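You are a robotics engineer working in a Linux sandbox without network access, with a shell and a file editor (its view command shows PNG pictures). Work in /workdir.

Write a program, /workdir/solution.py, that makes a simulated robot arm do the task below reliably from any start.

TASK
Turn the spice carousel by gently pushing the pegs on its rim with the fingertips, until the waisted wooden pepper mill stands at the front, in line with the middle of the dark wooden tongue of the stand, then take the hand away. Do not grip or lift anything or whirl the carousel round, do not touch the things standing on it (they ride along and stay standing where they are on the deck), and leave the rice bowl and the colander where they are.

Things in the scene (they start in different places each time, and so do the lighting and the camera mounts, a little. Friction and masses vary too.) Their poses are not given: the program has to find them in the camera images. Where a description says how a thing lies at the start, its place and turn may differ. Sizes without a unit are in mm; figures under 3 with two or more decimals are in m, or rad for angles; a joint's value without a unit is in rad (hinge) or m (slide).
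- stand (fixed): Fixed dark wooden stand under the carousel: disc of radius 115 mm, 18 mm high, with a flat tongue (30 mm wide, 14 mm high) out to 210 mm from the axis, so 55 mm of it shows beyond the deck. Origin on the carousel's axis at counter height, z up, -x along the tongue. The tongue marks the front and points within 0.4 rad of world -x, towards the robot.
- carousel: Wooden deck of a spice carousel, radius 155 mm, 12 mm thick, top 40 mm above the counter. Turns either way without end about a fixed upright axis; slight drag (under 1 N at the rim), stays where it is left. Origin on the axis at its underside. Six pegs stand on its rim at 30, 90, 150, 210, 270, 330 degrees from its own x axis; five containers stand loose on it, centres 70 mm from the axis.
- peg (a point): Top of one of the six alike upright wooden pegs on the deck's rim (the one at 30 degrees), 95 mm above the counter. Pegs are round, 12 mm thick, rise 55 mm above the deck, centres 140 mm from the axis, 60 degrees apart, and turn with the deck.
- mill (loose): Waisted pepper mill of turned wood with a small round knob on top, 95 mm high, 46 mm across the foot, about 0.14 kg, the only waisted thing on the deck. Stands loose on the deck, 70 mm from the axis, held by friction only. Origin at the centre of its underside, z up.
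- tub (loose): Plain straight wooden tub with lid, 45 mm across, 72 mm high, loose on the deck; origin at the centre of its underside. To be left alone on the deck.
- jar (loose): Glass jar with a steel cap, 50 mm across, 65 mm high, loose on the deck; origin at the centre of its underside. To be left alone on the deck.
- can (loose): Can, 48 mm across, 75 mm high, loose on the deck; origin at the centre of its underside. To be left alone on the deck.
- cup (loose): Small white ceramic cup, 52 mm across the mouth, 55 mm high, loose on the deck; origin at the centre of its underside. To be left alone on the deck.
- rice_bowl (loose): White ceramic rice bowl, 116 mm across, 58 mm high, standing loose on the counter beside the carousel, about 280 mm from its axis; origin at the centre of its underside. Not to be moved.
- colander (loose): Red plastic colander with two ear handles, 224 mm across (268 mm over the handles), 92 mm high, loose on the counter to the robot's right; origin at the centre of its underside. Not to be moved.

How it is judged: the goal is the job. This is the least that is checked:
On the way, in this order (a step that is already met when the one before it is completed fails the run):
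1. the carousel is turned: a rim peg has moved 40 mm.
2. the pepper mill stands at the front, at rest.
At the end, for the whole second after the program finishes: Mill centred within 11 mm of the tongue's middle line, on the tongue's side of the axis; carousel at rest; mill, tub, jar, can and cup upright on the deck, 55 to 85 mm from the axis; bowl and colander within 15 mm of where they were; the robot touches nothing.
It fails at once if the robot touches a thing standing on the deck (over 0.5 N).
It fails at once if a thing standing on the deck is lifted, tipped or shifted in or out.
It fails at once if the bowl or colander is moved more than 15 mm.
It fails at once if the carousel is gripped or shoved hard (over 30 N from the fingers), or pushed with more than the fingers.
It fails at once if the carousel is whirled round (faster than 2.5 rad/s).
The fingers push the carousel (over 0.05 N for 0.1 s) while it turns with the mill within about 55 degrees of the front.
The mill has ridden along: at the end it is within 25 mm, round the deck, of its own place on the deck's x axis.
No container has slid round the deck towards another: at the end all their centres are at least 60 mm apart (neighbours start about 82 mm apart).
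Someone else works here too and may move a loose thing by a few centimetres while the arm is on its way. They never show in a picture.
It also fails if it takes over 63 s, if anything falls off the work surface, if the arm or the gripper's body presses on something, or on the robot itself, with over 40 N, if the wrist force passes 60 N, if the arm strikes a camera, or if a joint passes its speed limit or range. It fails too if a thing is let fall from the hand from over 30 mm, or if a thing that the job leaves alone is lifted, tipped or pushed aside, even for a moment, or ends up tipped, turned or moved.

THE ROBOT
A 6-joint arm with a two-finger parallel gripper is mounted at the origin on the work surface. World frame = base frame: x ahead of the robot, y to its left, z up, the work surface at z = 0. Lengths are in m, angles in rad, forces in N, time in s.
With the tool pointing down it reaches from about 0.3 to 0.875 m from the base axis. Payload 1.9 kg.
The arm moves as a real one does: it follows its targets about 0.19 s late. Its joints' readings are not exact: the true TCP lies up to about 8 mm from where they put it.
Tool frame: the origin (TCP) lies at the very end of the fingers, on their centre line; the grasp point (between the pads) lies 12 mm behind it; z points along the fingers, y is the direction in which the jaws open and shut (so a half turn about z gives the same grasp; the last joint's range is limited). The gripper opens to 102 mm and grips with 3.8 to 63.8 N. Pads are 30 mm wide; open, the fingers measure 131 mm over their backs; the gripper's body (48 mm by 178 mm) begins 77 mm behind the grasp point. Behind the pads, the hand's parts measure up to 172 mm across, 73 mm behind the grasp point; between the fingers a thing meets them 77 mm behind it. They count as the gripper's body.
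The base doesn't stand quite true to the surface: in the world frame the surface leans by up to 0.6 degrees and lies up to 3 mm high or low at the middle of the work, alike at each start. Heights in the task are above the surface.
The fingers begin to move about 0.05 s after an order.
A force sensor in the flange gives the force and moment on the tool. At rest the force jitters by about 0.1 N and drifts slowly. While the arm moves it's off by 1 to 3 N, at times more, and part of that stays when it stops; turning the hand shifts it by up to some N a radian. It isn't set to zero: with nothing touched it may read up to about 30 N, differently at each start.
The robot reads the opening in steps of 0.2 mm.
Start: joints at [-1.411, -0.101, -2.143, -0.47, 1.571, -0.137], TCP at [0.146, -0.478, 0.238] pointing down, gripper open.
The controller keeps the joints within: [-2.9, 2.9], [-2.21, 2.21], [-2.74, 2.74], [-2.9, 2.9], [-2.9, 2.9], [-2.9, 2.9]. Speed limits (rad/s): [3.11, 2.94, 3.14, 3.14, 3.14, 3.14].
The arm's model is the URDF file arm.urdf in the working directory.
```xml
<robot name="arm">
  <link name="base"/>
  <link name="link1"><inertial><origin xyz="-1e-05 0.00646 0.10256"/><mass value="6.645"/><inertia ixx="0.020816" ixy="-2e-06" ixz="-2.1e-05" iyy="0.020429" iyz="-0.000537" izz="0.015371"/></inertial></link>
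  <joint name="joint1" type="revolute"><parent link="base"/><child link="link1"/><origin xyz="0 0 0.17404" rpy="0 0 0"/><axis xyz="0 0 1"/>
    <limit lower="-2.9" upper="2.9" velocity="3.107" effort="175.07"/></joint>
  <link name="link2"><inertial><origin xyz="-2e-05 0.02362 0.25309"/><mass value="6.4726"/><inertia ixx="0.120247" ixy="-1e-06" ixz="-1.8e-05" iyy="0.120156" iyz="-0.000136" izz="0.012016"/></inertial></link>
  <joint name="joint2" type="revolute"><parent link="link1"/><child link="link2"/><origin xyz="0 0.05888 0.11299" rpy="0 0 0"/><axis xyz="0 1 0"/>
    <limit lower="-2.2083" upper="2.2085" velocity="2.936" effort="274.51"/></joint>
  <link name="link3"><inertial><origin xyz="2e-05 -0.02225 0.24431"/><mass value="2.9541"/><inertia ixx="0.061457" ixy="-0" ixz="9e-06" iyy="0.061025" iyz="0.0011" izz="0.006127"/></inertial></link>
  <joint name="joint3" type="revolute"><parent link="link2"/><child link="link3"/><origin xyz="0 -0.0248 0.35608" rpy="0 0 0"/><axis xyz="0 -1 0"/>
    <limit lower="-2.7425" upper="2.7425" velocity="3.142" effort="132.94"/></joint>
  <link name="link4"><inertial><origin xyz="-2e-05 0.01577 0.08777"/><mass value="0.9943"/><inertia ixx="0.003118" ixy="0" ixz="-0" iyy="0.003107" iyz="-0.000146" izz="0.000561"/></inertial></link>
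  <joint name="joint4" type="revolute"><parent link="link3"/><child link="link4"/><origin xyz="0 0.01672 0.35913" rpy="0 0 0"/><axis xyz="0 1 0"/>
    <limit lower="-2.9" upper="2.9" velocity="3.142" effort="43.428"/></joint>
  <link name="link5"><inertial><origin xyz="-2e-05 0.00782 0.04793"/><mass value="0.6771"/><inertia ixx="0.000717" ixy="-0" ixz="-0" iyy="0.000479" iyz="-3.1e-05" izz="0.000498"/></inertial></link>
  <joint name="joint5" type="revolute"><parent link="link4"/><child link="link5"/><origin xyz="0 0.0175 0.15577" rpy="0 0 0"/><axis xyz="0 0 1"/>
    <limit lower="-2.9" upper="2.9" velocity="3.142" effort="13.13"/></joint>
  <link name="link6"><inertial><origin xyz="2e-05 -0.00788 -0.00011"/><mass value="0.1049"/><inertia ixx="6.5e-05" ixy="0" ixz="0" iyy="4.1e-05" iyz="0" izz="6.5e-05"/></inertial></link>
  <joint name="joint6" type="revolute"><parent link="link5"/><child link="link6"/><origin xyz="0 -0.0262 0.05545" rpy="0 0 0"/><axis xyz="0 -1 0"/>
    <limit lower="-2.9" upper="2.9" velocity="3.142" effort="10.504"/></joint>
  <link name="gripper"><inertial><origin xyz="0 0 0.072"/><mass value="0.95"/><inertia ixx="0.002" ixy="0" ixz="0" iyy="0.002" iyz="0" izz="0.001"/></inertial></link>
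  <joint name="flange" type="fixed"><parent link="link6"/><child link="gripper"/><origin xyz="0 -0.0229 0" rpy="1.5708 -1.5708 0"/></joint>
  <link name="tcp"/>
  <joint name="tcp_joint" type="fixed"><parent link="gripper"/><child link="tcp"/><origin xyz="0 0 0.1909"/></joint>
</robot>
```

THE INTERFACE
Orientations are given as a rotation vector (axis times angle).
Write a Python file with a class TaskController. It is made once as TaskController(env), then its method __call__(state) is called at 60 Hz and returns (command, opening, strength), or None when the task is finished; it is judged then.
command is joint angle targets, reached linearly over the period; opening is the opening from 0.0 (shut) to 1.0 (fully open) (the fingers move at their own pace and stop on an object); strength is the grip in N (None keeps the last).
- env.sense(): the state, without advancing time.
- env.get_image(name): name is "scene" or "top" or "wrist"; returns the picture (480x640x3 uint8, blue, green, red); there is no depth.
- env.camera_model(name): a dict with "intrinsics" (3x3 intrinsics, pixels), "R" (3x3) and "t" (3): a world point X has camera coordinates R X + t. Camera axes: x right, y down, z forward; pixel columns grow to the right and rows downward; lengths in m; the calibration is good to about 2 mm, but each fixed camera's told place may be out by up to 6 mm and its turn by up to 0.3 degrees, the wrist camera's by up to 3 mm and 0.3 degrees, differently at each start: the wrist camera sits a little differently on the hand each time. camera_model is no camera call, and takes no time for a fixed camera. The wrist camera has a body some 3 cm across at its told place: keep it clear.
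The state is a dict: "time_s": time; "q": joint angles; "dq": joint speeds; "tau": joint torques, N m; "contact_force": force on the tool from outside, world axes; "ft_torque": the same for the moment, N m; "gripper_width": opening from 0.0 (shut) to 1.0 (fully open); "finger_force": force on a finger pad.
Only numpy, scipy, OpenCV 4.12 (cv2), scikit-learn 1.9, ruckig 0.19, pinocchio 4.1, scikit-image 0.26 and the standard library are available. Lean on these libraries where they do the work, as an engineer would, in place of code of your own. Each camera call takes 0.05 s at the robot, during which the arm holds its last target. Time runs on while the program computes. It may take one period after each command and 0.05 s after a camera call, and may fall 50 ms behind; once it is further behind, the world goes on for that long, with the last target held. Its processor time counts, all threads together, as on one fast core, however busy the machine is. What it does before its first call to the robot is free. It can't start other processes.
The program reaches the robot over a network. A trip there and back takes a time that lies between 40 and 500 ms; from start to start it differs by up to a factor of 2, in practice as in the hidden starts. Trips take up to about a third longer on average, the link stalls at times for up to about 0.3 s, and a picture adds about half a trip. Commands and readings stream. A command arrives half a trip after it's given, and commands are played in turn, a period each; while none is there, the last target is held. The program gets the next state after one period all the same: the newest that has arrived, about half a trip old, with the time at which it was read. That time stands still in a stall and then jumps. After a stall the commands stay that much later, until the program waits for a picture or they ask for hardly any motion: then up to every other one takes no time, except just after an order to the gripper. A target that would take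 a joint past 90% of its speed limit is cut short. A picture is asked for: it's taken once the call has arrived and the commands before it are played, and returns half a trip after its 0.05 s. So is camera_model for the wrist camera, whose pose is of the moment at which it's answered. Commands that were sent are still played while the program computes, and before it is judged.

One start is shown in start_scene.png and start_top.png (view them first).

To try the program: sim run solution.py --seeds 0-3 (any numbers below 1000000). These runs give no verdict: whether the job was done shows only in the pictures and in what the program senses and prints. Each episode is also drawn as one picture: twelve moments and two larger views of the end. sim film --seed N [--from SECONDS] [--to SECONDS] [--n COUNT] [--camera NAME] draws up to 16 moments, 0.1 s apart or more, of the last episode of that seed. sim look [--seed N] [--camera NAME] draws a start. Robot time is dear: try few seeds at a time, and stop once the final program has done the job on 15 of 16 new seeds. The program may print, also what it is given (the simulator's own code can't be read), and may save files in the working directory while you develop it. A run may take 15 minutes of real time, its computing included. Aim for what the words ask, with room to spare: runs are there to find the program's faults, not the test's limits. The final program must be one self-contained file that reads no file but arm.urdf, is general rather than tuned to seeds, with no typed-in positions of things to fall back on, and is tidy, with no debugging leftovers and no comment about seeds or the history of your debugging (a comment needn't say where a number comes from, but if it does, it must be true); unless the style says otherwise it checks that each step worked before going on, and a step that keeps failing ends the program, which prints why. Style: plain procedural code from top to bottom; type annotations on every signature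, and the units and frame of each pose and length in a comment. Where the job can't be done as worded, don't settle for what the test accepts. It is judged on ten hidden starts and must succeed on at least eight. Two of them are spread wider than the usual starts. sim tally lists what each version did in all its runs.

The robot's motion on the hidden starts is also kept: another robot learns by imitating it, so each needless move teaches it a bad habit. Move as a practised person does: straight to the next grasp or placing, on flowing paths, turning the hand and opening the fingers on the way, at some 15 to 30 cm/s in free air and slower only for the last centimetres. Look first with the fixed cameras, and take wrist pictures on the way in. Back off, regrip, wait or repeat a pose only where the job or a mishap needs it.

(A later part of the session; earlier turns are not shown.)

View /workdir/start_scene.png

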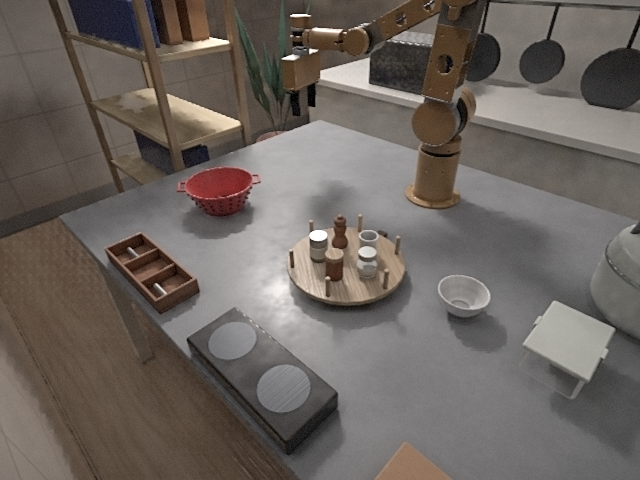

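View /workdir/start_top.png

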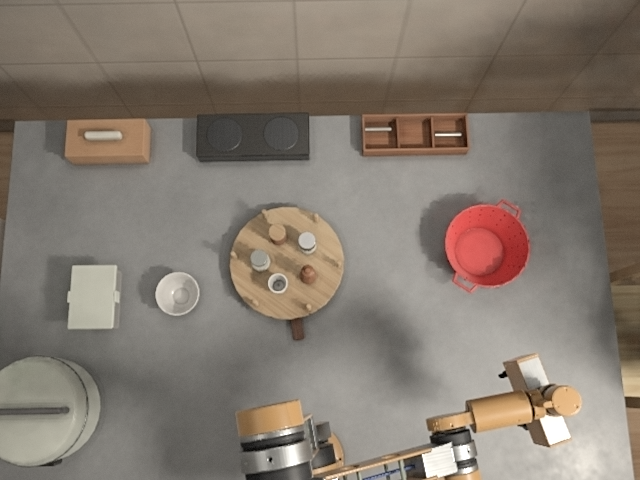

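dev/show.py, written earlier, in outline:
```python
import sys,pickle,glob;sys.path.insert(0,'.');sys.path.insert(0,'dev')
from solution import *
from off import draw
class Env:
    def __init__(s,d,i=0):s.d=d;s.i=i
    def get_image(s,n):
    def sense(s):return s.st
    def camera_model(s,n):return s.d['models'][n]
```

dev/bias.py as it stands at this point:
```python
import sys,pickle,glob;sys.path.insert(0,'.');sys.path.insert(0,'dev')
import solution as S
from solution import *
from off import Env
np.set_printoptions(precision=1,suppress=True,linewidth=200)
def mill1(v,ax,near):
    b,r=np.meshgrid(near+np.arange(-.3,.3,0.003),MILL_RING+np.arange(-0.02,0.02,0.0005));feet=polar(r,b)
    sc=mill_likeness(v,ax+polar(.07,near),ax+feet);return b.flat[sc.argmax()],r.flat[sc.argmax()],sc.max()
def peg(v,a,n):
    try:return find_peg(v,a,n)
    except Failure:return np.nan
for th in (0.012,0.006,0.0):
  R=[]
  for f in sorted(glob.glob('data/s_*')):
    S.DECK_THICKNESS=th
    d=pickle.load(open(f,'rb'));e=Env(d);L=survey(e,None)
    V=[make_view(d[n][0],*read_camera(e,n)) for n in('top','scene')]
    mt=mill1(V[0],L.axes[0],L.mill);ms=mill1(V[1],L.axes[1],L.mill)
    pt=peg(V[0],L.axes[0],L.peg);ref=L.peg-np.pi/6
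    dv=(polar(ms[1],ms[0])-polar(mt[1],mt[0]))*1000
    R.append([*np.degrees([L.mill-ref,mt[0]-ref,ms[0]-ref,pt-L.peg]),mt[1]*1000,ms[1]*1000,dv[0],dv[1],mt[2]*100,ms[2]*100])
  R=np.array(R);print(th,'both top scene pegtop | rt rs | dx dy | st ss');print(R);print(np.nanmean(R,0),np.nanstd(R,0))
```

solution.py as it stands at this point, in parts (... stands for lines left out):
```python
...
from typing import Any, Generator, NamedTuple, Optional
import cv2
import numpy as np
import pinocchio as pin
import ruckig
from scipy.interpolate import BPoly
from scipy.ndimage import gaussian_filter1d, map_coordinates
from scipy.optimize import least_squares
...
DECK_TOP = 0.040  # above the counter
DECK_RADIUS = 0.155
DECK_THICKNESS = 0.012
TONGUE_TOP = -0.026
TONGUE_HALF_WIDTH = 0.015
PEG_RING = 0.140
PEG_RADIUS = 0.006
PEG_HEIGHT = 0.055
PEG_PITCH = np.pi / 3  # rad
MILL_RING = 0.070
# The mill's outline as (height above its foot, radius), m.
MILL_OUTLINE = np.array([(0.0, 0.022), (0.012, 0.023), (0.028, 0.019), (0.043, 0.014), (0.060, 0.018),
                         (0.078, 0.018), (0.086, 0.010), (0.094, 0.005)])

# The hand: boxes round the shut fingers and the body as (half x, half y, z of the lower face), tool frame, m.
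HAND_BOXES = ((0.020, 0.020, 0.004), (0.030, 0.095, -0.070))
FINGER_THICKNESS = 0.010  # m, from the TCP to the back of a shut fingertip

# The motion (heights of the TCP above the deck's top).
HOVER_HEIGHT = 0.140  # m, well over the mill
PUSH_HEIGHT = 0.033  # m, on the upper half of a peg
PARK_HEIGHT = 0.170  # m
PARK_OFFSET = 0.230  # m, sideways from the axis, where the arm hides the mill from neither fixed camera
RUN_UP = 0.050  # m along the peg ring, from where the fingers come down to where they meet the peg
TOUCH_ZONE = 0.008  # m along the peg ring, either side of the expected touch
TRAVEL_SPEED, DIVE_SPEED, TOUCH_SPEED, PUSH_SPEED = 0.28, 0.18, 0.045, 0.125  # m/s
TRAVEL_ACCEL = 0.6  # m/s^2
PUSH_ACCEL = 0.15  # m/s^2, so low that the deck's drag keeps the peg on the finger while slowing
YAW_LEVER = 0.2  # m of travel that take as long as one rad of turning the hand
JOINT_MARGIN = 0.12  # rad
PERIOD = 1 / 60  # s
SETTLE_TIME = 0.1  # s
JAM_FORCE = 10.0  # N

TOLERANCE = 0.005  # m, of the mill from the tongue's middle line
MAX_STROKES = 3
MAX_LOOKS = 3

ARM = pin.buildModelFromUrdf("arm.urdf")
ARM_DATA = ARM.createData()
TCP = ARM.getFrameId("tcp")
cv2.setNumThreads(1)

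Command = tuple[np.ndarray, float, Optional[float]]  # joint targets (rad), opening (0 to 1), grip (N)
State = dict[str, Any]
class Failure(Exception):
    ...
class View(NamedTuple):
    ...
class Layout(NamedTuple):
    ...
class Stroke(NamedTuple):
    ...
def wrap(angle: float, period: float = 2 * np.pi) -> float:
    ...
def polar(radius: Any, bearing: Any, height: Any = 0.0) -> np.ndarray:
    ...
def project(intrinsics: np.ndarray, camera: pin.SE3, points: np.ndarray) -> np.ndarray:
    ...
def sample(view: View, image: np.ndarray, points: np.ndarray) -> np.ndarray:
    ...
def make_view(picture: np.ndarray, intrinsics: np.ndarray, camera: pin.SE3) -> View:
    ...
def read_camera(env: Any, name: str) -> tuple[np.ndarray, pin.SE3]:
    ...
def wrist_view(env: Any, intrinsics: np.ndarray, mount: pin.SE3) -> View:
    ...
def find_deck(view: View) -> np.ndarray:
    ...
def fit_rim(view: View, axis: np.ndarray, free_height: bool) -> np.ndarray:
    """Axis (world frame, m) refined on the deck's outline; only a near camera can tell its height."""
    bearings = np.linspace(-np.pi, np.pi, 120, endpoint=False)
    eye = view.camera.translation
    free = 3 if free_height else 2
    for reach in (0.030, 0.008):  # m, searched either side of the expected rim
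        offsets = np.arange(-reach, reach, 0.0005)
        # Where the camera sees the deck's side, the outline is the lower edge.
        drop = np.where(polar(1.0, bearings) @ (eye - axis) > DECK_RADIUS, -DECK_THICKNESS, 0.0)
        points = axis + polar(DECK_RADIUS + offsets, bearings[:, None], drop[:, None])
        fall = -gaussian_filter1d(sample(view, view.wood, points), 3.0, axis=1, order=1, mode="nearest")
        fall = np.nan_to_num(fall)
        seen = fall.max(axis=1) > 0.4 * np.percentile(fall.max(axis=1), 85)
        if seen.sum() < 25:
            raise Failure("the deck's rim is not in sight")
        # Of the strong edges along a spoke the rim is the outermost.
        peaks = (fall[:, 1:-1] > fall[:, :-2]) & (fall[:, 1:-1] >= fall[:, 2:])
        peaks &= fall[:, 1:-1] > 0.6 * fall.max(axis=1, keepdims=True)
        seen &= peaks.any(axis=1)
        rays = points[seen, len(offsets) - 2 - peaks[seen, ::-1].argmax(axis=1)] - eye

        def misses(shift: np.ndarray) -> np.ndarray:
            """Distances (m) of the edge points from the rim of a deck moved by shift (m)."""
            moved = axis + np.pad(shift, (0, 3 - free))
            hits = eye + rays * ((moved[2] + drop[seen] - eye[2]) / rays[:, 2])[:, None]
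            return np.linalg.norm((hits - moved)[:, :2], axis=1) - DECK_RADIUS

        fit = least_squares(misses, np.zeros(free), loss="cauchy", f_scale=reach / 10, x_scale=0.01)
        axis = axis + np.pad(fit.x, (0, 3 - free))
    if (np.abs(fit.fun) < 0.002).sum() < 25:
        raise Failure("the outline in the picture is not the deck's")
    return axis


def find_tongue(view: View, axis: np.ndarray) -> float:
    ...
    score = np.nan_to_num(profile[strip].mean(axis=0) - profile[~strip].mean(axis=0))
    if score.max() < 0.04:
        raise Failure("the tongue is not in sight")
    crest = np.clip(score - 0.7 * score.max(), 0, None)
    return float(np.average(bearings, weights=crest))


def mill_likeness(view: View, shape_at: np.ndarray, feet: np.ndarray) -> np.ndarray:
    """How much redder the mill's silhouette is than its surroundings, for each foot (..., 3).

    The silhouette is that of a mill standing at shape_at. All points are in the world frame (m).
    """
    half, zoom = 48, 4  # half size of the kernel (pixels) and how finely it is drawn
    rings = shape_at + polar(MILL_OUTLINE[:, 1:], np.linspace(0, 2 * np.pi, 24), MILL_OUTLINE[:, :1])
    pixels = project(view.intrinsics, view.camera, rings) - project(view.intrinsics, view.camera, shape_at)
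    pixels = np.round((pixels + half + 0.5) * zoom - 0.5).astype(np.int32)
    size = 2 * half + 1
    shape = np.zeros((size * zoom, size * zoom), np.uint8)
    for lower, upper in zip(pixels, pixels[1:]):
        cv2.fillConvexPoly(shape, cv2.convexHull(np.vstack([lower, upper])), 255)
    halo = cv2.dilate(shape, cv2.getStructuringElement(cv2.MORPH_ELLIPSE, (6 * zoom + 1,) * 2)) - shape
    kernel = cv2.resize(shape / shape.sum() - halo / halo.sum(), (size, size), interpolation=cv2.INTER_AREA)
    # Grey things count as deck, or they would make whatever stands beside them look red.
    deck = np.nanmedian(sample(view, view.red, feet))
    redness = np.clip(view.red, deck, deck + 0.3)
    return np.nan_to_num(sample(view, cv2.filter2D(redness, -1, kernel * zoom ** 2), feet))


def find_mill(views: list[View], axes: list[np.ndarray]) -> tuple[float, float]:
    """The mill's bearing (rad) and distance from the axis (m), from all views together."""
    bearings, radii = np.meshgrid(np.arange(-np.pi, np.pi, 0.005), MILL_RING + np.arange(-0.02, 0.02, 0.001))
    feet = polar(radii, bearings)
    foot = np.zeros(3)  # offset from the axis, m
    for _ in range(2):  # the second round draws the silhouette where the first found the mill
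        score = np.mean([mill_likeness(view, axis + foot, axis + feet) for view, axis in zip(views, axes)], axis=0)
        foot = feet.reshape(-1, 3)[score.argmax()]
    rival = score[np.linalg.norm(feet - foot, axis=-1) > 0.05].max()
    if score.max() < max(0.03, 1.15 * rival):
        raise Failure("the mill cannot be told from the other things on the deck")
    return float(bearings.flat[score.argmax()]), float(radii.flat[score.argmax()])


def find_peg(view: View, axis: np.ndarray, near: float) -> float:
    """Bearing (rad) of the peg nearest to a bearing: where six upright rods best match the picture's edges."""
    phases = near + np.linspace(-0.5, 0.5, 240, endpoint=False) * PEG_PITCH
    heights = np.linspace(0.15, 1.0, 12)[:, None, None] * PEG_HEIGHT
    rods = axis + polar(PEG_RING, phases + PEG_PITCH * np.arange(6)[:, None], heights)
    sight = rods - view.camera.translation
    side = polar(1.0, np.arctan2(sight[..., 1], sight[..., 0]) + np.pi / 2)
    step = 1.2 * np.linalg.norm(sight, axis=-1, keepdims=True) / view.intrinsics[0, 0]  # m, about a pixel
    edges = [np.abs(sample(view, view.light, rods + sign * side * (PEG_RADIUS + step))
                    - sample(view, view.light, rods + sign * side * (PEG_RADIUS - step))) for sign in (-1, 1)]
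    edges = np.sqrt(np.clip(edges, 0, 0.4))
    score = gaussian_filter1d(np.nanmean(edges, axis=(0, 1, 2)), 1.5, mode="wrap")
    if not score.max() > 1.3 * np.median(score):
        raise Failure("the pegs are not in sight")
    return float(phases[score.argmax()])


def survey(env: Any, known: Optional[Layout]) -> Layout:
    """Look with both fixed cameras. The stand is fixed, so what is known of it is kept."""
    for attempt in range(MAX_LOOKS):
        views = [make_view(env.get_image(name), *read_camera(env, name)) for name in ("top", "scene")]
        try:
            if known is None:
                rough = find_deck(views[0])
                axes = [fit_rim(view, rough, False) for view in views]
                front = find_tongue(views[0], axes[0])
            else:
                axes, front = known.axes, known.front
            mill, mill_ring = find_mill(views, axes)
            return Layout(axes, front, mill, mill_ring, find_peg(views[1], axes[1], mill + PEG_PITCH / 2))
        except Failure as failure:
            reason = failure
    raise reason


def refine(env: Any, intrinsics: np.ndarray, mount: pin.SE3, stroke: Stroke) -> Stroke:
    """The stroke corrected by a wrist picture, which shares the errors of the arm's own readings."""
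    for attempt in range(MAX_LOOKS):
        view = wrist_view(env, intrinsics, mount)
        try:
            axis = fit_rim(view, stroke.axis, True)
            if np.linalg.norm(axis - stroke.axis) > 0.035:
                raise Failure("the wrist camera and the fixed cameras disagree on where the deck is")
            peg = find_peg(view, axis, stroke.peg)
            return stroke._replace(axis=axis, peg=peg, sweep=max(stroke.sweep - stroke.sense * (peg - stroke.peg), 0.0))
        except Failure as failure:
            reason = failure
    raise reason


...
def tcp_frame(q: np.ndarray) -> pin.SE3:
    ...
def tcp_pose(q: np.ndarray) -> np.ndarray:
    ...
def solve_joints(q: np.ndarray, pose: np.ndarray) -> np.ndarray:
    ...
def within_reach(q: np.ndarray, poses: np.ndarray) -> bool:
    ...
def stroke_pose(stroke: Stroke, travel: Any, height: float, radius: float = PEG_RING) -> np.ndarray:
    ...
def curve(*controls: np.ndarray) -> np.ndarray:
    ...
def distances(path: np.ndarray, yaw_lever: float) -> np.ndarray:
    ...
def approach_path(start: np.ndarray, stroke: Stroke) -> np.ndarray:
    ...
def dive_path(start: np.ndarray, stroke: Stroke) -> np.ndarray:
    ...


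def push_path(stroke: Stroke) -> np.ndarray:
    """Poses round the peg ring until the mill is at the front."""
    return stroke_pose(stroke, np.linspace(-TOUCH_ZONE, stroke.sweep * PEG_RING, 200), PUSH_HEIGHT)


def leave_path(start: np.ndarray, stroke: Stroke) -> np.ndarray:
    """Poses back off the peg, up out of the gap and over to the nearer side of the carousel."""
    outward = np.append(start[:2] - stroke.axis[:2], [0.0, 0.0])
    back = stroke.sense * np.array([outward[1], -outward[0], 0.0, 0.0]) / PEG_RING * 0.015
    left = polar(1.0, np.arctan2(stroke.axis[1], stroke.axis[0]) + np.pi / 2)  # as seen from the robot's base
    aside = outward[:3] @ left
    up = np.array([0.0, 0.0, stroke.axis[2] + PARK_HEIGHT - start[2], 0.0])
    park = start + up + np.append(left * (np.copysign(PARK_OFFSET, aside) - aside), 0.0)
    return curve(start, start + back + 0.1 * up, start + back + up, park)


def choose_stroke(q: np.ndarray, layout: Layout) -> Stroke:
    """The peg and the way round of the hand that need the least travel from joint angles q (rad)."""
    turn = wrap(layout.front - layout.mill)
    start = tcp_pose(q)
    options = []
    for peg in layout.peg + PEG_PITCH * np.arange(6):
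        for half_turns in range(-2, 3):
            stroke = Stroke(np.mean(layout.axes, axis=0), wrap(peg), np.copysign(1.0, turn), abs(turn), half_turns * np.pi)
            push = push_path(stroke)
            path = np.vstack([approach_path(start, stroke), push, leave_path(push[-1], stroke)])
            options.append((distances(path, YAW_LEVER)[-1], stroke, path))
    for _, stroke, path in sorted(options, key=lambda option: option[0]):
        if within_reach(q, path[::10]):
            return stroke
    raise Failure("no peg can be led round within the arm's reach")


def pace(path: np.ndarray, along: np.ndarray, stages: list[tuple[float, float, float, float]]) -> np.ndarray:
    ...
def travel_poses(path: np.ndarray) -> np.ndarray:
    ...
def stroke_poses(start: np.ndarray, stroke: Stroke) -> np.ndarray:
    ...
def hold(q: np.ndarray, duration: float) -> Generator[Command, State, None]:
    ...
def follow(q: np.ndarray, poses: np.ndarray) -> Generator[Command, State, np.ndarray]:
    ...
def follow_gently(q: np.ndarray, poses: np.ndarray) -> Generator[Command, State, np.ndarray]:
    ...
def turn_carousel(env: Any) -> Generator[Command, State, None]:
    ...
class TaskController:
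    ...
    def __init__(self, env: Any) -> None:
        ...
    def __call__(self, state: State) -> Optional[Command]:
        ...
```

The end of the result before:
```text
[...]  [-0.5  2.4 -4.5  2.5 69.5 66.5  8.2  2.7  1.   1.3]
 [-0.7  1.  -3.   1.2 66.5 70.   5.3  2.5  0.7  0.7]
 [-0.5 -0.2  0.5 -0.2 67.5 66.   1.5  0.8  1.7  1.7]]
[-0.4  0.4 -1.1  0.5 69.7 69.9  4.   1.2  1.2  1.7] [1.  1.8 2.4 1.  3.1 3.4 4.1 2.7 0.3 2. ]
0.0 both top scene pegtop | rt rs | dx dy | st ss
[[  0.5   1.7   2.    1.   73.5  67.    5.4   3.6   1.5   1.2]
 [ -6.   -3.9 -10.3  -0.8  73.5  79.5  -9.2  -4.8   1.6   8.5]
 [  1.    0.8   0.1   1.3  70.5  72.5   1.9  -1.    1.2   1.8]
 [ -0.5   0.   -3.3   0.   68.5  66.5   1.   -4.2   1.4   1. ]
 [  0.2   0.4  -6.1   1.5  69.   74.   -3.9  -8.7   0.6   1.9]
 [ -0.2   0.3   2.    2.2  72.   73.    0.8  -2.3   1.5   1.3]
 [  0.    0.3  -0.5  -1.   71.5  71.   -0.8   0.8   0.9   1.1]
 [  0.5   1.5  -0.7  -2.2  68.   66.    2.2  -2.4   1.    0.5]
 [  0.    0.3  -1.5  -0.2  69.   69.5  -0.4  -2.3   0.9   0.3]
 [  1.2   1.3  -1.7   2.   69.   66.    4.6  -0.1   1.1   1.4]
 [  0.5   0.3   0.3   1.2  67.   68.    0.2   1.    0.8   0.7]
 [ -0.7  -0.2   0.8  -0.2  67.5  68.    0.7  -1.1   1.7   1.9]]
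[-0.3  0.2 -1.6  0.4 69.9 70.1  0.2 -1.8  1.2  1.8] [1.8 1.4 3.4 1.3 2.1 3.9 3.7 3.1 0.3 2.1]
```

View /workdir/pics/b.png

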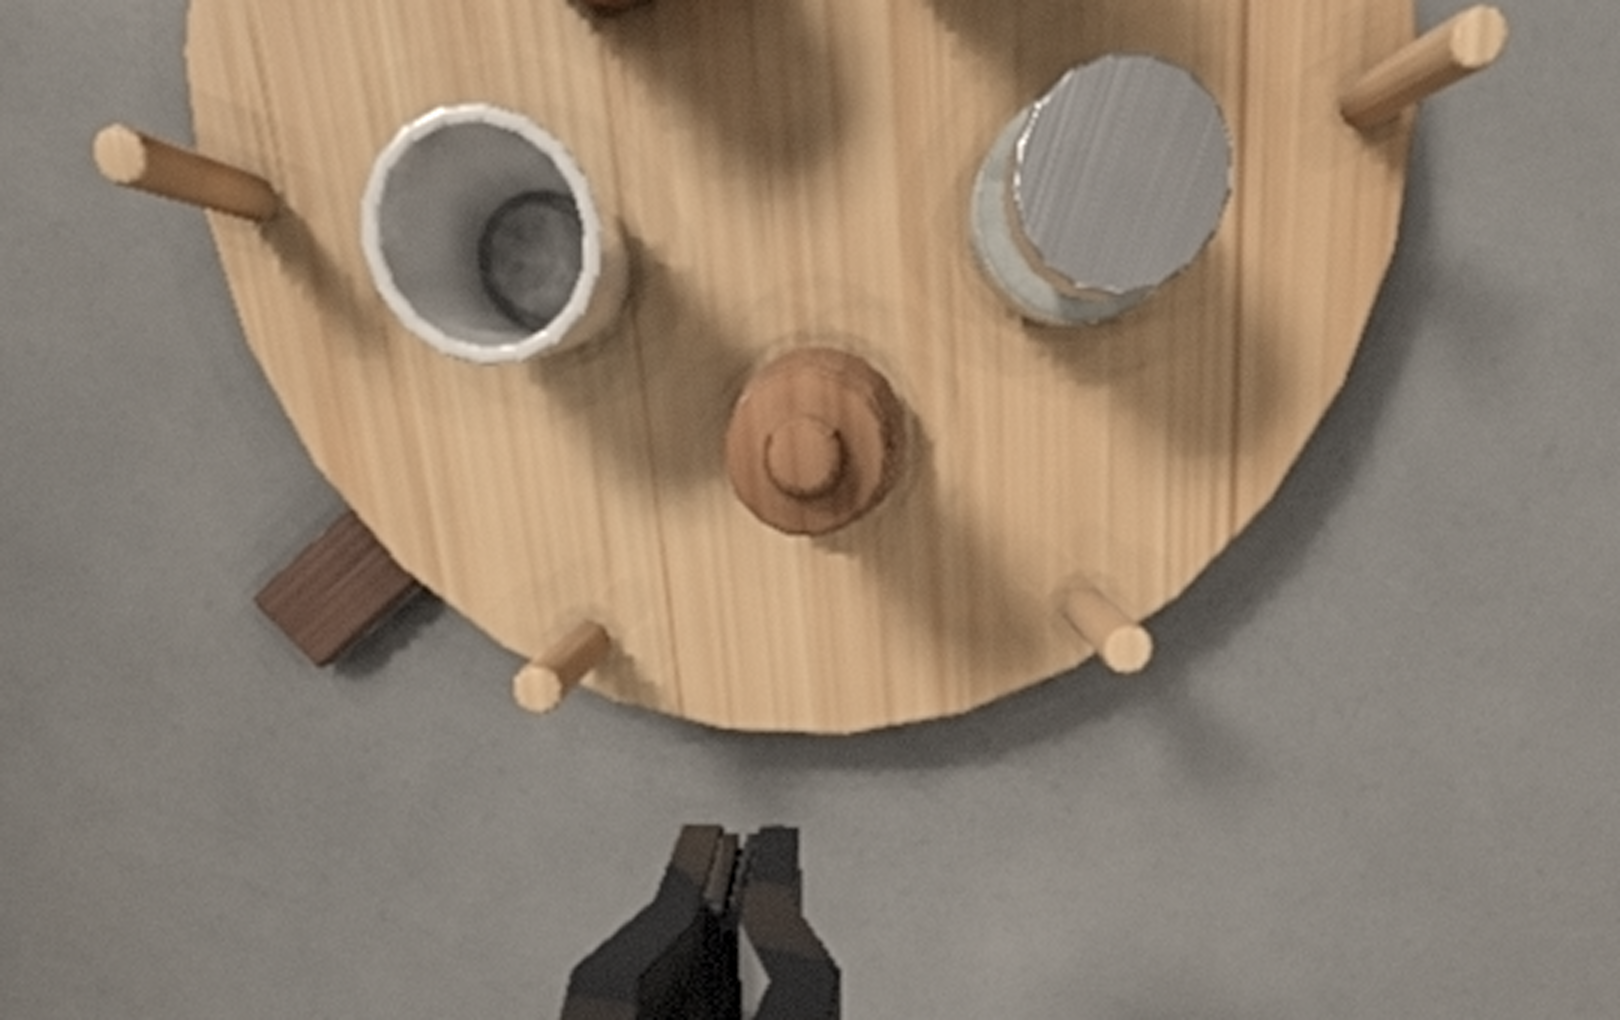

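```bash
cd /workdir; python3 - <<'E'
s=open('solution.py').read()
s=s.replace('''def mill_likeness(view: View, shape_at: np.ndarray, feet: np.ndarray) -> np.ndarray:
    """How much redder the mill's silhouette is than its surroundings, for each foot (..., 3).

    The silhouette is that of a mill standing at shape_at. All points are in the world frame (m).
    """
    half, zoom = 48, 4  # half size of the kernel (pixels) and how finely it is drawn
''','''def mill_likeness(view: View, axis: np.ndarray, foot: np.ndarray, feet: np.ndarray) -> np.ndarray:
    """How much redder the mill's silhouette is than its surroundings, at each of the feet (..., 3).

    The silhouette is that of a mill standing at foot. Feet are offsets from the axis in world axes (m).
    """
    half, zoom = 48, 4  # half size of the kernel (pixels) and how finely it is drawn
    shape_at = axis + foot
''')
s=s.replace("deck = np.nanmedian(sample(view, view.red, feet))","deck = np.nanmedian(sample(view, view.red, axis + polar(0.12, np.linspace(0, 2 * np.pi, 90))))")
s=s.replace("kernel * zoom ** 2), feet))","kernel * zoom ** 2), axis + feet))")
s=s.replace("mill_likeness(view, axis + foot, axis + feet)","mill_likeness(view, axis, foot, feet)")
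open('solution.py','w').write(s)
E
sed -i 's/mill_likeness(v,ax+polar(.07,near),ax+feet)/mill_likeness(v,ax,polar(.07,near),feet)/' dev/bias.py; python3 dev/bias.py
```

```text
0.012 both top scene pegtop | rt rs | dx dy | st ss
[[ 0.5 -0.   1.4  1.  72.  61.5  9.4  5.  10.   8.7]
 [-1.7 -3.1 -0.   0.7 71.5 68.5  3.9  2.8  6.7  5.4]
 [ 1.   0.5  5.3  0.5 66.5 75.5  9.2  5.6 10.6 12.5]
 [-3.2 -1.7 -2.9 -2.5 68.  75.   6.2  3.6  9.9  8. ]
 [ 1.  -0.2  8.   1.5 68.  70.5  9.2  4.6  6.3  6.4]
 [-0.2 -1.5  1.5  2.  72.5 63.5  9.   3.5  6.8  9.8]
 [-0.7 -1.1  1.3 -0.5 70.5 67.5  3.8  1.8  7.2  6.1]
 [ 2.   3.9 -2.3  0.  68.  73.   8.5  3.3  8.7  6. ]
 [ 0.  -0.3  4.5 -0.2 68.  73.   6.7  3.8  5.6  6.4]
 [-1.5  2.1 -5.3 -0.5 71.5 69.   8.7  3.6  6.6  7.8]
 [ 0.   2.4 -6.2  0.7 69.  77.5 12.5  5.9  6.1  6.6]
 [-0.5 -2.4  1.6 -0.2 69.5 60.5  8.9  4.7  7.2 14.6]]
[-0.3 -0.1  0.6  0.2 69.6 69.6  8.   4.   7.6  8.2] [1.4 2.  4.1 1.1 1.9 5.3 2.4 1.1 1.6 2.7]
0.006 both top scene pegtop | rt rs | dx dy | st ss
[[ 0.5  0.2  2.   1.  72.  67.   5.4  1.2 10.   8.8]
 [-2.5 -3.  -3.4  0.5 71.  72.5 -0.6 -1.5  6.7  5.5]
 [ 0.8  0.8  1.3  0.5 67.5 72.   4.5  0.3 10.6 12.4]
 [-0.7  0.3 -0.6  0.  68.5 70.   1.8  0.2  9.9  8. ]
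 [ 0.   0.2  4.5  1.5 68.5 70.   5.   2.1  6.3  6.4]
 [-0.5 -1.9  1.2  1.8 71.  67.5  5.1 -0.4  6.8  9.7]
 [ 0.  -0.2  0.9 -0.8 69.5 68.5  1.5  0.5  7.1  6.2]
 [ 0.5  2.9 -1.2 -1.  68.  69.   5.   0.   8.7  6. ]
 [ 0.   0.   1.4 -0.2 68.5 70.   2.   1.   5.6  6.4]
 [-0.5  1.2 -1.2  2.5 71.5 68.5  4.2 -0.4  6.6  7.7]
 [-0.7  1.5 -4.   1.2 69.  72.   7.2  1.5  6.1  6.5]
 [-0.5 -1.7  0.5 -0.2 69.  66.   3.9  0.9  7.2 14.5]]
[-0.3  0.   0.1  0.6 69.5 69.4  3.8  0.5  7.6  8.2] [0.8 1.5 2.2 1.  1.4 2.  2.1 0.9 1.6 2.7]
0.0 both top scene pegtop | rt rs | dx dy | st ss
[[ 0.5  0.2  2.4  1.  71.5 70.5  2.5 -1.6 10.   8.7]
 [-6.  -3.9 -8.2 -0.8 71.  75.5 -6.  -3.9  6.7  5.6]
 [ 1.   1.  -0.9  1.3 68.  68.5  0.3 -2.3 10.6 12.3]
 [-0.5  0.  -1.   0.  68.5 66.  -1.1 -2.6  9.9  8. ]
 [ 0.2  0.1 -0.1  1.5 68.5 71.5  1.6 -2.5  6.3  6.4]
 [-0.2 -1.1  1.8  2.2 70.5 70.5  2.5 -2.6  6.8  9.7]
 [-0.2 -0.2 -0.1 -1.  69.  70.  -0.2 -1.   7.2  6. ]
 [ 0.5  1.4 -0.  -2.2 68.  65.   1.1 -3.2  8.7  6. ]
 [ 0.   0.2 -0.9 -0.2 68.5 67.5 -1.4 -0.7  5.6  6.3]
 [ 1.2  0.4  1.4  2.  71.  68.   1.  -3.1  6.7  7.8]
 [ 0.5  0.8 -2.6  1.2 69.5 69.5  4.1 -0.8  6.1  6.5]
 [-0.7 -1.6  0.8 -0.2 69.  68.   2.9 -0.8  7.1 14.5]]
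[-0.3 -0.2 -0.6  0.4 69.4 69.2  0.6 -2.1  7.6  8.1] [1.8 1.4 2.6 1.3 1.2 2.6 2.5 1.  1.6 2.7]
```

```bash
cd /workdir; cat > dev/knob.py <<'E'
import sys;sys.path.insert(0,'.');sys.path.insert(0,'dev')
from show import *
d=pickle.load(open('runs/r_001.pkl','rb'));e=Env(d);L=survey(e,None)
K,cam=read_camera(e,'wrist');mount=tcp_frame(d['log'][0][0]['q']).actInv(cam)
v=wrist_view(e,K,mount);s=Stroke(*d['strokes'][0][1]);print(np.degrees([L.front,L.mill,L.peg,s.peg]))
def bp(u,w,h):
    r=v.camera.rotation@np.linalg.solve(K,[40+(u-1)/3,(w-1)/3,1]);c=v.camera.translation
    p=c+r*(s.axis[2]+h-c[2])/r[2]-s.axis;print(round(np.hypot(*p[:2])*1000,1),round(np.degrees(np.arctan2(p[1],p[0])),1))
bp(803,455,.092)
for u in((120,155),(537,689),(1128,648),(1480,36)):bp(*u,.055)
bp(289,633,-.026)
# fingertips in the tool frame
for u in((683,826),(798,828)):
    r=mount.rotation@np.linalg.solve(K,[40+(u[0]-1)/3,(u[1]-1)/3,1]);c=mount.translation;print((c-r*c[2]/r[2])*1000)
for f in('runs/r_000.pkl','runs/r_001.pkl'):
  d=pickle.load(open(f,'rb'));print(f)
  F0=None
  for st,c in d['log'][::12]:
    if c is None:break
    print('%.2f'%st['time_s'],tcp_pose(st['q']),(tcp_pose(c[0])-tcp_pose(st['q']))[:3]*1000,np.round(st['contact_force'],1),round(st['gripper_width'],3),round(st['finger_force'],1))
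E
python3 dev/knob.py
```

```text
[ 162.187  -143.6172 -114.1172 -172.8672]
71.5 -145.4
142.2 127.4
142.2 -173.6
140.9 -113.9
141.0 -53.1
207.6 161.7
[12.4985 -9.3438  0.    ]
[12.1479  9.7115  0.    ]
runs/r_000.pkl
0.00 [ 0.1462 -0.4776  0.2377 -1.274 ] [0.001  0.0031 0.0002] [3.5 0.1 0.5] 1.0 0.0
0.68 [ 0.1462 -0.4776  0.2376 -1.274 ] [ 2.3495  5.501  -0.4851] [3.5 0.1 0.6] 0.86 0.0
0.89 [ 0.1474 -0.4734  0.2364 -1.2702] [12.0435 26.9327 -1.784 ] [ 3.  -0.1 -0.2] 0.27 0.0
1.08 [ 0.156  -0.4539  0.2351 -1.2481] [22.8315 53.33   -4.8251] [ 3.2 -1.5 -1.2] 0.006 0.0
1.28 [ 0.1734 -0.4146  0.2321 -1.2038] [27.2806 65.3166 -6.8632] [ 3.5 -0.7 -0.2] 0.004 0.0
1.48 [ 0.1949 -0.3651  0.2281 -1.148 ] [27.583  67.1503 -7.7688] [ 4.  -0.5 -0.8] 0.004 0.0
1.69 [ 0.2177 -0.3119  0.223  -1.0883] [26.5742 65.2978 -7.7137] [4.6 0.6 1.5] 0.004 0.0
1.89 [ 0.2396 -0.2607  0.2181 -1.0309] [26.4358 65.4857 -7.7334] [ 3.5 -1.  -1.8] 0.004 0.0
2.09 [ 0.2616 -0.2096  0.2131 -0.9733] [26.2384 65.6978 -7.7559] [ 2.4 -0.5  0.6] 0.004 0.0
2.28 [ 0.2827 -0.1606  0.2084 -0.9179] [26.938  68.0134 -8.0125] [3.7 0.1 0.3] 0.004 0.0
2.48 [ 0.3042 -0.109   0.2032 -0.8598] [27.251  67.7977 -7.8207] [ 2.1 -0.8 -0.1] 0.004 0.0
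2.68 [ 0.3253 -0.0575  0.1975 -0.8014] [27.8872 67.5951 -7.0901] [ 2.8  0.  -1.3] 0.004 0.0
2.88 [ 0.3468 -0.0062  0.1926 -0.7433] [28.0452 67.1414 -7.0404] [ 2.1 -0.5 -0.4] 0.004 0.0
3.08 [ 0.3679  0.0448  0.1876 -0.6854] [23.3255 54.8689 -5.7987] [ 0.3  0.1 -0.8] 0.004 0.0
3.29 [ 0.3855  0.0892  0.1823 -0.6348] [12.8469 27.247  -2.1721] [ 2.2  0.2 -0.5] 0.004 0.0
3.49 [ 0.3948  0.1119  0.1798 -0.61  ] [4.1901 5.9094 0.1888] [2.3 0.3 0.4] 0.004 0.0
3.83 [ 0.3989  0.117   0.1806 -0.6077] [ 0.2193  0.8411 -2.6191] [ 1.9  0.2 -0.2] 0.004 0.0
4.03 [ 0.4002  0.1176  0.1798 -0.6067] [  0.6659   0.2159 -21.714 ] [2.1 0.1 0.6] 0.004 0.0
4.23 [ 0.4021  0.118   0.165  -0.6028] [  1.8042   0.5403 -41.7813] [3.  0.7 0.7] 0.004 0.0
4.43 [ 0.4046  0.1185  0.1332 -0.6015] [  5.1668   5.3284 -44.8737] [1.8 0.4 1.2] 0.004 0.0
4.62 [ 0.4089  0.122   0.0994 -0.637 ] [ 17.4636  19.6504 -23.688 ] [1.2 0.6 0.9] 0.004 0.0
4.83 [ 0.4198  0.1362  0.076  -0.7732] [14.8489 13.5627 -0.4044] [ 2.1  1.5 -1.4] 0.004 0.0
5.03 [ 0.4312  0.1472  0.0745 -0.8746] [10.6466  7.9222  1.0534] [ 2.9  0.2 -0.8] 0.004 0.0
5.23 [ 0.4396  0.1534  0.0751 -0.9461] [9.8938 6.658  0.4549] [ 2.2 -1.   0.3] 0.004 0.1
5.43 [ 0.4473  0.1584  0.0752 -1.0123] [12.4281  7.2145  0.4317] [ 2.5 -0.9  1. ] 0.004 0.4
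5.63 [ 0.4568  0.1637  0.0752 -1.0918] [19.0425  8.6154  0.4013] [ 2.4 -1.4  0.5] 0.004 0.5
5.83 [ 0.4714  0.1702  0.0752 -1.2064] [26.836   7.8806  0.4042] [ 2.1 -1.4  0.2] 0.004 0.5
6.03 [ 0.4911  0.176   0.0751 -1.3528] [32.0547  4.0048  0.4923] [ 1.3 -1.3  0.2] 0.004 0.5
6.22 [ 0.5147  0.1802  0.0748 -1.5243] [33.2862 -2.6149  0.7854] [ 1.  -1.1 -0. ] 0.004 0.5
6.43 [ 0.5405  0.1791  0.0747 -1.7094] [31.5138 -8.4331  0.8806] [ 2.7 -1.3 -0.1] 0.004 0.5
6.62 [ 0.5637  0.1739  0.0746 -1.8804] [ 29.9349 -13.7347   0.9541] [2.7 0.1 1.2] 0.004 0.5
6.83 [ 0.5861  0.1645  0.0745 -2.0542] [ 23.1421 -15.2719   1.0506] [ 2.3 -1.3 -0.1] 0.004 0.5
7.03 [ 0.6037  0.1537  0.0745 -2.201 ] [ 15.4273 -13.0662   1.1409] [ 3.6 -2.2  0.2] 0.004 0.4
7.23 [ 0.6156  0.1439  0.0744 -2.3111] [ 8.3958 -8.4065  1.1604] [ 3.6 -1.9  0.2] 0.004 0.4
7.42 [ 0.6218  0.1379  0.0746 -2.372 ] [ 3.3236 -3.4954  0.9952] [ 3.2 -0.9 -0.7] 0.004 0.3
7.63 [ 0.6243  0.1352  0.0754 -2.3958] [-0.3686  0.4228  2.3934] [ 3.5 -1.3 -0.7] 0.004 0.3
7.83 [ 0.6244  0.1348  0.0758 -2.4019] [-4.6822  6.8956 22.6453] [ 3.9 -2.  -0.5] 0.004 0.0
8.03 [ 0.6215  0.1378  0.0871 -2.4041] [-4.9444 18.6652 54.0102] [ 3.3 -2.2 -0.1] 0.004 0.0
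8.23 [ 0.6175  0.149   0.1222 -2.404 ] [-2.4907 40.989  62.9844] [ 3.1 -2.  -0.3] 0.004 0.0
8.43 [ 0.6168  0.1745  0.1686 -2.4048] [-2.4368 62.2633 39.3661] [ 4.2 -3.6  1.2] 0.004 0.0
8.62 [ 0.6162  0.2147  0.2004 -2.4036] [-2.0442 53.9323 11.9416] [ 4.2 -2.1  0.7] 0.004 0.0
8.83 [ 0.6147  0.2555  0.2125 -2.401 ] [-0.6374 22.2095  0.1404] [ 3.1 -1.3  0.8] 0.004 0.0
runs/r_001.pkl
0.00 [ 0.1462 -0.4776  0.2377 -1.274 ] [0.0013 0.003  0.0002] [ -0.3  -2.6 -10.5] 1.0 0.0
0.69 [ 0.1462 -0.4776  0.2376 -1.274 ] [ 3.0394  5.1394 -0.5479] [ -0.1  -2.4 -10.5] 0.84 0.0
0.89 [ 0.1479 -0.4737  0.2365 -1.2593] [15.4198 25.2383 -2.2564] [-0.2 -4.  -9.8] 0.27 0.0
1.08 [ 0.159  -0.4553  0.2346 -1.1886] [29.4702 49.736  -5.4767] [ -0.4  -4.4 -10.5] 0.006 0.0
1.28 [ 0.1814 -0.4187  0.2313 -1.0469] [35.1595 61.2346 -7.951 ] [ -0.4  -4.7 -10.5] 0.004 0.0
1.49 [ 0.2103 -0.3704  0.2261 -0.8624] [34.4837 60.9888 -8.5352] [  1.   -2.7 -11.4] 0.004 0.0
1.68 [ 0.2373 -0.3246  0.2208 -0.687 ] [35.611  63.2392 -8.9011] [ -0.2  -2.2 -11.3] 0.004 0.0
1.89 [ 0.2668 -0.2747  0.2148 -0.4956] [34.3596 61.3897 -8.6742] [-0.5 -1.4 -8.9] 0.004 0.0
2.08 [ 0.2936 -0.2285  0.209  -0.3192] [35.7008 63.2271 -8.636 ] [  0.   -0.9 -10.6] 0.004 0.0
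2.28 [ 0.3217 -0.1804  0.2034 -0.135 ] [35.8255 63.2105 -8.7614] [  0.9  -1.1 -10.7] 0.004 0.0
2.49 [ 0.3504 -0.1301  0.1969  0.057 ] [35.2075 60.9512 -8.0153] [ -1.7  -0.3 -10.6] 0.004 0.0
2.69 [ 0.3782 -0.082   0.191   0.2412] [33.02   56.4438 -7.3027] [ -2.   -0.4 -11.1] 0.004 0.0
2.89 [ 0.4038 -0.037   0.1852  0.4125] [22.1147 36.4304 -4.5194] [ -2.9   1.3 -11.1] 0.004 0.0
3.09 [ 0.4205 -0.0065  0.1809  0.5267] [ 8.816  11.8595 -0.9469] [ -1.4   1.2 -10.5] 0.004 0.0
3.42 [0.4288 0.0044 0.1805 0.5709] [ 0.5519  0.9892 -0.6367] [ -1.8   0.  -10.3] 0.004 0.0
3.62 [0.4294 0.0047 0.1803 0.5727] [  0.9197  -0.733  -10.93  ] [ -1.8  -0.3 -10.3] 0.004 0.0
3.83 [0.4316 0.0045 0.1739 0.5777] [  1.0329  -3.7054 -35.505 ] [-2.5  0.9 -8.8] 0.004 0.0
4.03 [0.4335 0.0022 0.1491 0.5834] [ -0.1018  -2.1551 -46.6692] [ -1.2   0.2 -10.5] 0.004 0.0
4.23 [0.4343 0.0007 0.1122 0.5734] [ -8.3235  14.5656 -36.9122] [-1.9  0.6 -9.8] 0.004 0.0
4.43 [0.4272 0.0103 0.08   0.4731] [-8.4748 21.4174 -6.2435] [ -1.9  -0.1 -11.3] 0.004 0.0
4.63 [0.42   0.0275 0.0733 0.3491] [-4.0289 12.7914  0.4194] [-1.4  0.1 -9.7] 0.004 0.0
4.83 [0.4168 0.0373 0.073  0.2719] [-2.7844 11.8239  0.7372] [ -0.8   0.6 -10.8] 0.004 0.0
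5.03 [0.4146 0.0463 0.073  0.202 ] [-2.0139 12.5908  0.7542] [ -1.5  -1.3 -11.6] 0.004 0.6
5.23 [0.4129 0.0558 0.0729 0.131 ] [-1.2288 18.0475  0.8262] [ -1.5  -1.1 -10.8] 0.004 0.4
5.42 [0.4115 0.0687 0.073  0.0369] [ 1.6494 26.1301  0.688 ] [ -1.4  -0.6 -11.2] 0.004 0.4
5.63 [ 0.4126  0.0886  0.0733 -0.1063] [ 6.2218 30.241   0.3951] [ -2.   -1.3 -10.4] 0.004 0.5
5.83 [ 0.4169  0.1109  0.0733 -0.2666] [10.8837 29.0717  0.406 ] [ -1.5  -1.5 -10.4] 0.004 0.5
6.03 [ 0.4248  0.133   0.0733 -0.4317] [11.8584 21.6881  0.4537] [-1.4 -1.2 -9.4] 0.004 0.4
6.22 [ 0.4338  0.1496  0.0732 -0.5658] [ 9.7065 13.9521  0.4781] [-1.  -1.8 -9.7] 0.004 0.4
6.43 [ 0.4414  0.1607  0.0732 -0.6622] [5.4147 6.8548 0.5008] [-0.4 -2.1 -9.9] 0.004 0.3
6.62 [ 0.4455  0.1659  0.0732 -0.7105] [1.6834 2.0969 0.5638] [-0.7 -2.7 -9.9] 0.004 0.3
6.83 [ 0.4467  0.1674  0.0734 -0.7264] [-2.0199 -2.1316  6.6852] [ -0.1  -2.3 -10.8] 0.004 0.3
7.03 [ 0.445   0.1667  0.077  -0.7277] [-4.5253 -2.4419 32.6461] [  0.4  -0.9 -11.4] 0.004 0.0
7.23 [ 0.4404  0.1644  0.1005 -0.729 ] [-3.3857 16.0025 57.1671] [ -0.3  -2.1 -11.1] 0.004 0.0
7.43 [ 0.439   0.1755  0.1451 -0.7325] [-4.7553 45.0733 50.357 ] [ -0.1  -3.4 -10.2] 0.004 0.0
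7.62 [ 0.4374  0.2078  0.1862 -0.7321] [-5.4691 56.6756 22.8485] [ 0.4 -2.7 -9.7] 0.004 0.0
7.83 [ 0.434   0.251   0.2069 -0.7287] [-3.1971 36.2285  3.744 ] [-1.1 -2.6 -9.3] 0.004 0.0
```

```bash
cd /workdir; cat > dev/touch.py <<'E'
import sys;sys.path.insert(0,'.');sys.path.insert(0,'dev')
from show import *
for f in sys.argv[1:]:
  d=pickle.load(open(f,'rb'));s=Stroke(*d['strokes'][0][1])
  P=np.array([tcp_pose(st['q']) for st,c in d['log']]);ff=np.array([st['finger_force'] for st,c in d['log']]);F=np.array([st['contact_force'] for st,c in d['log']])
  rel=P[:,:3]-s.axis;low=(rel[:,2]<.05)
  b=np.unwrap(np.arctan2(rel[low,1],rel[low,0]));b+=2*np.pi*np.round((s.peg-b[0])/2/np.pi)
  tr=(s.sense*(b-s.peg)*.14+.016)*1000;i=np.argmax(ff[low]>.05)
  r=np.hypot(rel[low,0],rel[low,1])*1000
  u=F[low][0].copy();mx=0
  for x in F[low]:u+=(x-u)/60;mx=max(mx,np.linalg.norm(x-u))
  print(f,'touch at %.1f mm, end short by %.1f mm, r %.1f..%.1f, ffmax %.2f, contact share %.2f, hp force %.1f'%(tr[i],s.sweep*140-tr.max(),r.min(),r.max(),ff.max(),(ff[low][i:tr.argmax()]>.05).mean(),mx))
  if len(sys.argv)<4:print(np.round(ff[low][i-3:i+40],2))
E
python3 dev/touch.py runs/r_000.pkl runs/r_001.pkl
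```

```text
runs/r_000.pkl touch at -1.0 mm, end short by 0.6 mm, r 139.4..140.4, ffmax 0.53, contact share 1.00, hp force 2.1
[0.   0.   0.02 0.4  0.11 0.32 0.51 0.33 0.44 0.41 0.39 0.41 0.38 0.38
 0.41 0.4  0.4  0.41 0.41 0.42 0.43 0.43 0.42 0.44 0.44 0.46 0.45 0.46
 0.47 0.47 0.46 0.48 0.48 0.48 0.49 0.5  0.49 0.5  0.5  0.51 0.51 0.51
 0.52]
runs/r_001.pkl touch at 2.7 mm, end short by 0.8 mm, r 139.5..141.7, ffmax 1.28, contact share 1.00, hp force 2.7
[0.   0.   0.   1.28 0.36 0.12 0.58 0.25 0.36 0.41 0.32 0.35 0.4  0.33
 0.39 0.36 0.36 0.38 0.37 0.39 0.39 0.39 0.41 0.41 0.42 0.44 0.44 0.45
 0.44 0.43 0.43 0.44 0.44 0.44 0.44 0.45 0.45 0.45 0.46 0.46 0.46 0.47
 0.47]
```

```bash
cd /workdir; python3 - <<'E'
s=open('solution.py').read()
def rep(a,b):
    global s
    assert s.count(a)==1,a
    s=s.replace(a,b)
rep("# Where the camera sees the deck's side, the outline is the lower edge.","# Where the camera sees the deck's shaded side, the wood colour fades halfway down it.")
rep("-DECK_THICKNESS, 0.0)","-DECK_THICKNESS / 2, 0.0)")
rep("(0.030, 0.095, -0.070))","(0.024, 0.089, -0.085))")
rep("PARK_OFFSET = 0.230  # m, sideways from the axis, where the arm hides the mill from neither fixed camera","PARK_OFFSET = 0.200  # m to the robot's right of the axis, where the arm hides the mill from neither fixed camera")
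a=s.index('def find_peg(');b=s.index('def survey(')
s=s[:a]+'''def peg_likeness(view: View, axis: np.ndarray, bearings: np.ndarray) -> np.ndarray:
    """How strong the picture's edges are along six upright pegs, for each bearing (rad) of the first."""
    heights = np.linspace(0.15, 1.0, 12)[:, None, None] * PEG_HEIGHT
    rods = axis + polar(PEG_RING, bearings + PEG_PITCH * np.arange(6)[:, None], heights)
    sight = rods - view.camera.translation
    side = polar(1.0, np.arctan2(sight[..., 1], sight[..., 0]) + np.pi / 2)
    step = 1.2 * np.linalg.norm(sight, axis=-1, keepdims=True) / view.intrinsics[0, 0]  # m, about a pixel
    edges = [np.abs(sample(view, view.light, rods + sign * side * (PEG_RADIUS + step))
                    - sample(view, view.light, rods + sign * side * (PEG_RADIUS - step))) for sign in (-1, 1)]
    return np.nanmean(np.sqrt(np.clip(edges, 0, 0.4)), axis=(0, 1, 2))


def find_peg(views: list[View], axes: list[np.ndarray], near: float) -> float:
    """Bearing (rad) of the peg nearest to the bearing near, from all views together."""
    bearings = near + np.linspace(-0.5, 0.5, 240, endpoint=False) * PEG_PITCH
    score = np.mean([peg_likeness(view, axis, bearings) for view, axis in zip(views, axes)], axis=0)
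    score = gaussian_filter1d(score, 1.5, mode="wrap")
    if not score.max() > 1.3 * np.median(score):
        raise Failure("the pegs are not in sight")
    return float(bearings[score.argmax()])


'''+s[b:]
rep("find_peg(views[1], axes[1], mill","find_peg(views, axes, mill")
rep('''            peg = find_peg(view, axis, stroke.peg)
            return stroke._replace(axis=axis, peg=peg, sweep=max(stroke.sweep - stroke.sense * (peg - stroke.peg), 0.0))
''','''            peg = find_peg([view], [axis], stroke.peg)
            turned = peg - stroke.peg if abs(peg - stroke.peg) > CAMERA_DISAGREEMENT else 0.0
            return stroke._replace(axis=axis, peg=peg, sweep=max(stroke.sweep - stroke.sense * turned, 0.0))
''')
rep("MAX_STROKES = 3\n","CAMERA_DISAGREEMENT = 0.06  # rad; a peg farther than this from where it was seen has really moved\nMAX_STROKES = 3\n")
a=s.index('def leave_path(');b=s.index('def choose_stroke(')
s=s[:a]+'''def leave_path(start: np.ndarray, stroke: Stroke) -> np.ndarray:
    """Poses back off the peg, up out of the gap and away to the right of the carousel."""
    outward = start[:3] - stroke.axis
    back = 0.015 * stroke.sense * np.array([outward[1], -outward[0], 0.0, 0.0]) / PEG_RING
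    up = np.array([0.0, 0.0, PARK_HEIGHT - outward[2], 0.0])
    right = polar(1.0, np.arctan2(stroke.axis[1], stroke.axis[0]) - np.pi / 2)  # as seen from the robot's base
    aside = np.append(right * (PARK_OFFSET - outward @ right), 0.0)
    return curve(start, start + back + 0.1 * up, start + back + up, start + back + up, start + up + aside)


'''+s[b:]
open('solution.py','w').write(s)
E
cat > dev/truth.py <<'E'

_job=turn_carousel; _survey=survey; _L=[]
def survey(env,k):
    _L.append(_survey(env,k)); return _L[-1]
def turn_carousel(env):
    yield from _job(env)
    q=np.array(env.sense()['q']);L=_L[-1];p=tcp_pose(q)
    g=np.append(L.axes[0]+polar(.17,L.front,.2),L.front-np.pi)
    q=yield from follow(q,travel_poses(curve(p,g)))
    yield from hold(q,.3)
    env.get_image('wrist')
E
cat solution.py dev/wrap.py dev/truth.py > dev/logged.py; python3 dev/off.py 'data/s_*'; sim run dev/logged.py --seeds 4-7 | grep -v drawn
```

```text
s_00_ [0.5512 0.081 ] [-5.5177  4.491 ] front -18.0 turn -54.4 r 72 peg-mill 30.0 toppeg 0.0 | peg -114 twist 0 t 0.20 0.01
s_01_ [0.514 0.035] [4.1296 9.4952] front 4.1 turn -81.9 r 71 peg-mill 32.7 toppeg 0.0 | peg -61 twist 0 t 0.19 0.01
s_02_ [0.5126 0.0175] [10.5586 -3.9857] front 20.9 turn -154.4 r 70 peg-mill 29.2 toppeg 0.0 | peg 85 twist 0 t 0.18 0.01
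s_03_ [ 0.5579 -0.1256] [-1.9468 -1.3613] front -22.0 turn 116.5 r 70 peg-mill 30.7 toppeg 0.0 | peg -168 twist 0 t 0.15 0.01
s_04_ [ 0.581  -0.0458] [ 1.5432 -1.8548] front -5.6 turn -132.6 r 69 peg-mill 30.0 toppeg 0.0 | peg 157 twist -180 t 0.15 0.01
s_05_ [0.6215 0.014 ] [ 1.3124 -2.5707] front -9.4 turn -51.8 r 72 peg-mill 30.2 toppeg 0.0 | peg -107 twist 0 t 0.15 0.01
s_06_ [0.5753 0.1273] [-1.8628 -2.7697] front -18.9 turn -88.5 r 70 peg-mill 30.0 toppeg 0.0 | peg -80 twist 180 t 0.15 0.01
s_07_ [0.5708 0.0535] [-3.3562  4.9745] front -12.0 turn 89.3 r 69 peg-mill 29.0 toppeg 0.0 | peg -132 twist 0 t 0.15 0.01
s_08_ [0.5159 0.1438] [8.3273 3.5298] front 13.1 turn -144.4 r 69 peg-mill 29.8 toppeg 0.0 | peg -173 twist 180 t 0.15 0.01
s_09_ [0.6042 0.047 ] [-8.7209  0.5745] front 13.2 turn 64.1 r 70 peg-mill 30.2 toppeg 0.0 | peg -141 twist 0 t 0.15 0.01
s_10_ [0.6014 0.0082] [4.0385 0.3065] front -15.7 turn 85.6 r 70 peg-mill 31.0 toppeg 0.0 | peg -130 twist 0 t 0.15 0.01
s_11_ [ 0.5796 -0.0355] [10.1326 -3.9022] front -21.6 turn -76.1 r 68 peg-mill 30.5 toppeg 0.0 | peg -95 twist 0 t 0.15 0.01
seed 4: ran (13.43 s, 0.23 s of it while the program computed)
  peaks (forces smoothed over 0.04 s; joint_speed as a share of its limit): {'wrist_N': 1.5, 'joint_speed': 0.39}
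  printed:
    t 3.93 refine d_axis [ 9.  -5.3 -1.9] d_peg 0.5 sweep 88 sense -1 peg -80 twist 180
    The mill stands +3.2 mm from the tongue's middle line.
    saved 2
seed 5: ran (12.77 s, 0.24 s of it while the program computed)
  peaks (forces smoothed over 0.04 s; joint_speed as a share of its limit): {'wrist_N': 1.52, 'joint_speed': 0.37}
  printed:
    t 3.56 refine d_axis [ 3.6 -2.5  1.1] d_peg -0.5 sweep 52 sense -1 peg -108 twist 0
    The mill stands +2.6 mm from the tongue's middle line.
    saved 3
seed 6: ran (14.54 s, 0.32 s of it while the program computed)
  peaks (forces smoothed over 0.04 s; joint_speed as a share of its limit): {'wrist_N': 1.49, 'joint_speed': 0.41}
  printed:
    t 3.25 refine d_axis [ 2.5 -1.4  3.8] d_peg -1.0 sweep 133 sense -1 peg 156 twist -180
    The mill stands -1.4 mm from the tongue's middle line.
    saved 5
seed 7: ran (13.21 s, 0.25 s of it while the program computed)
  peaks (forces smoothed over 0.04 s; joint_speed as a share of its limit): {'wrist_N': 1.52, 'joint_speed': 0.52}
  printed:
    t 3.35 refine d_axis [ 5.2 -3.   1.8] d_peg -0.3 sweep 89 sense 1 peg -133 twist 180
    The mill stands +2.2 mm from the tongue's middle line.
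    saved 4
4 run
```

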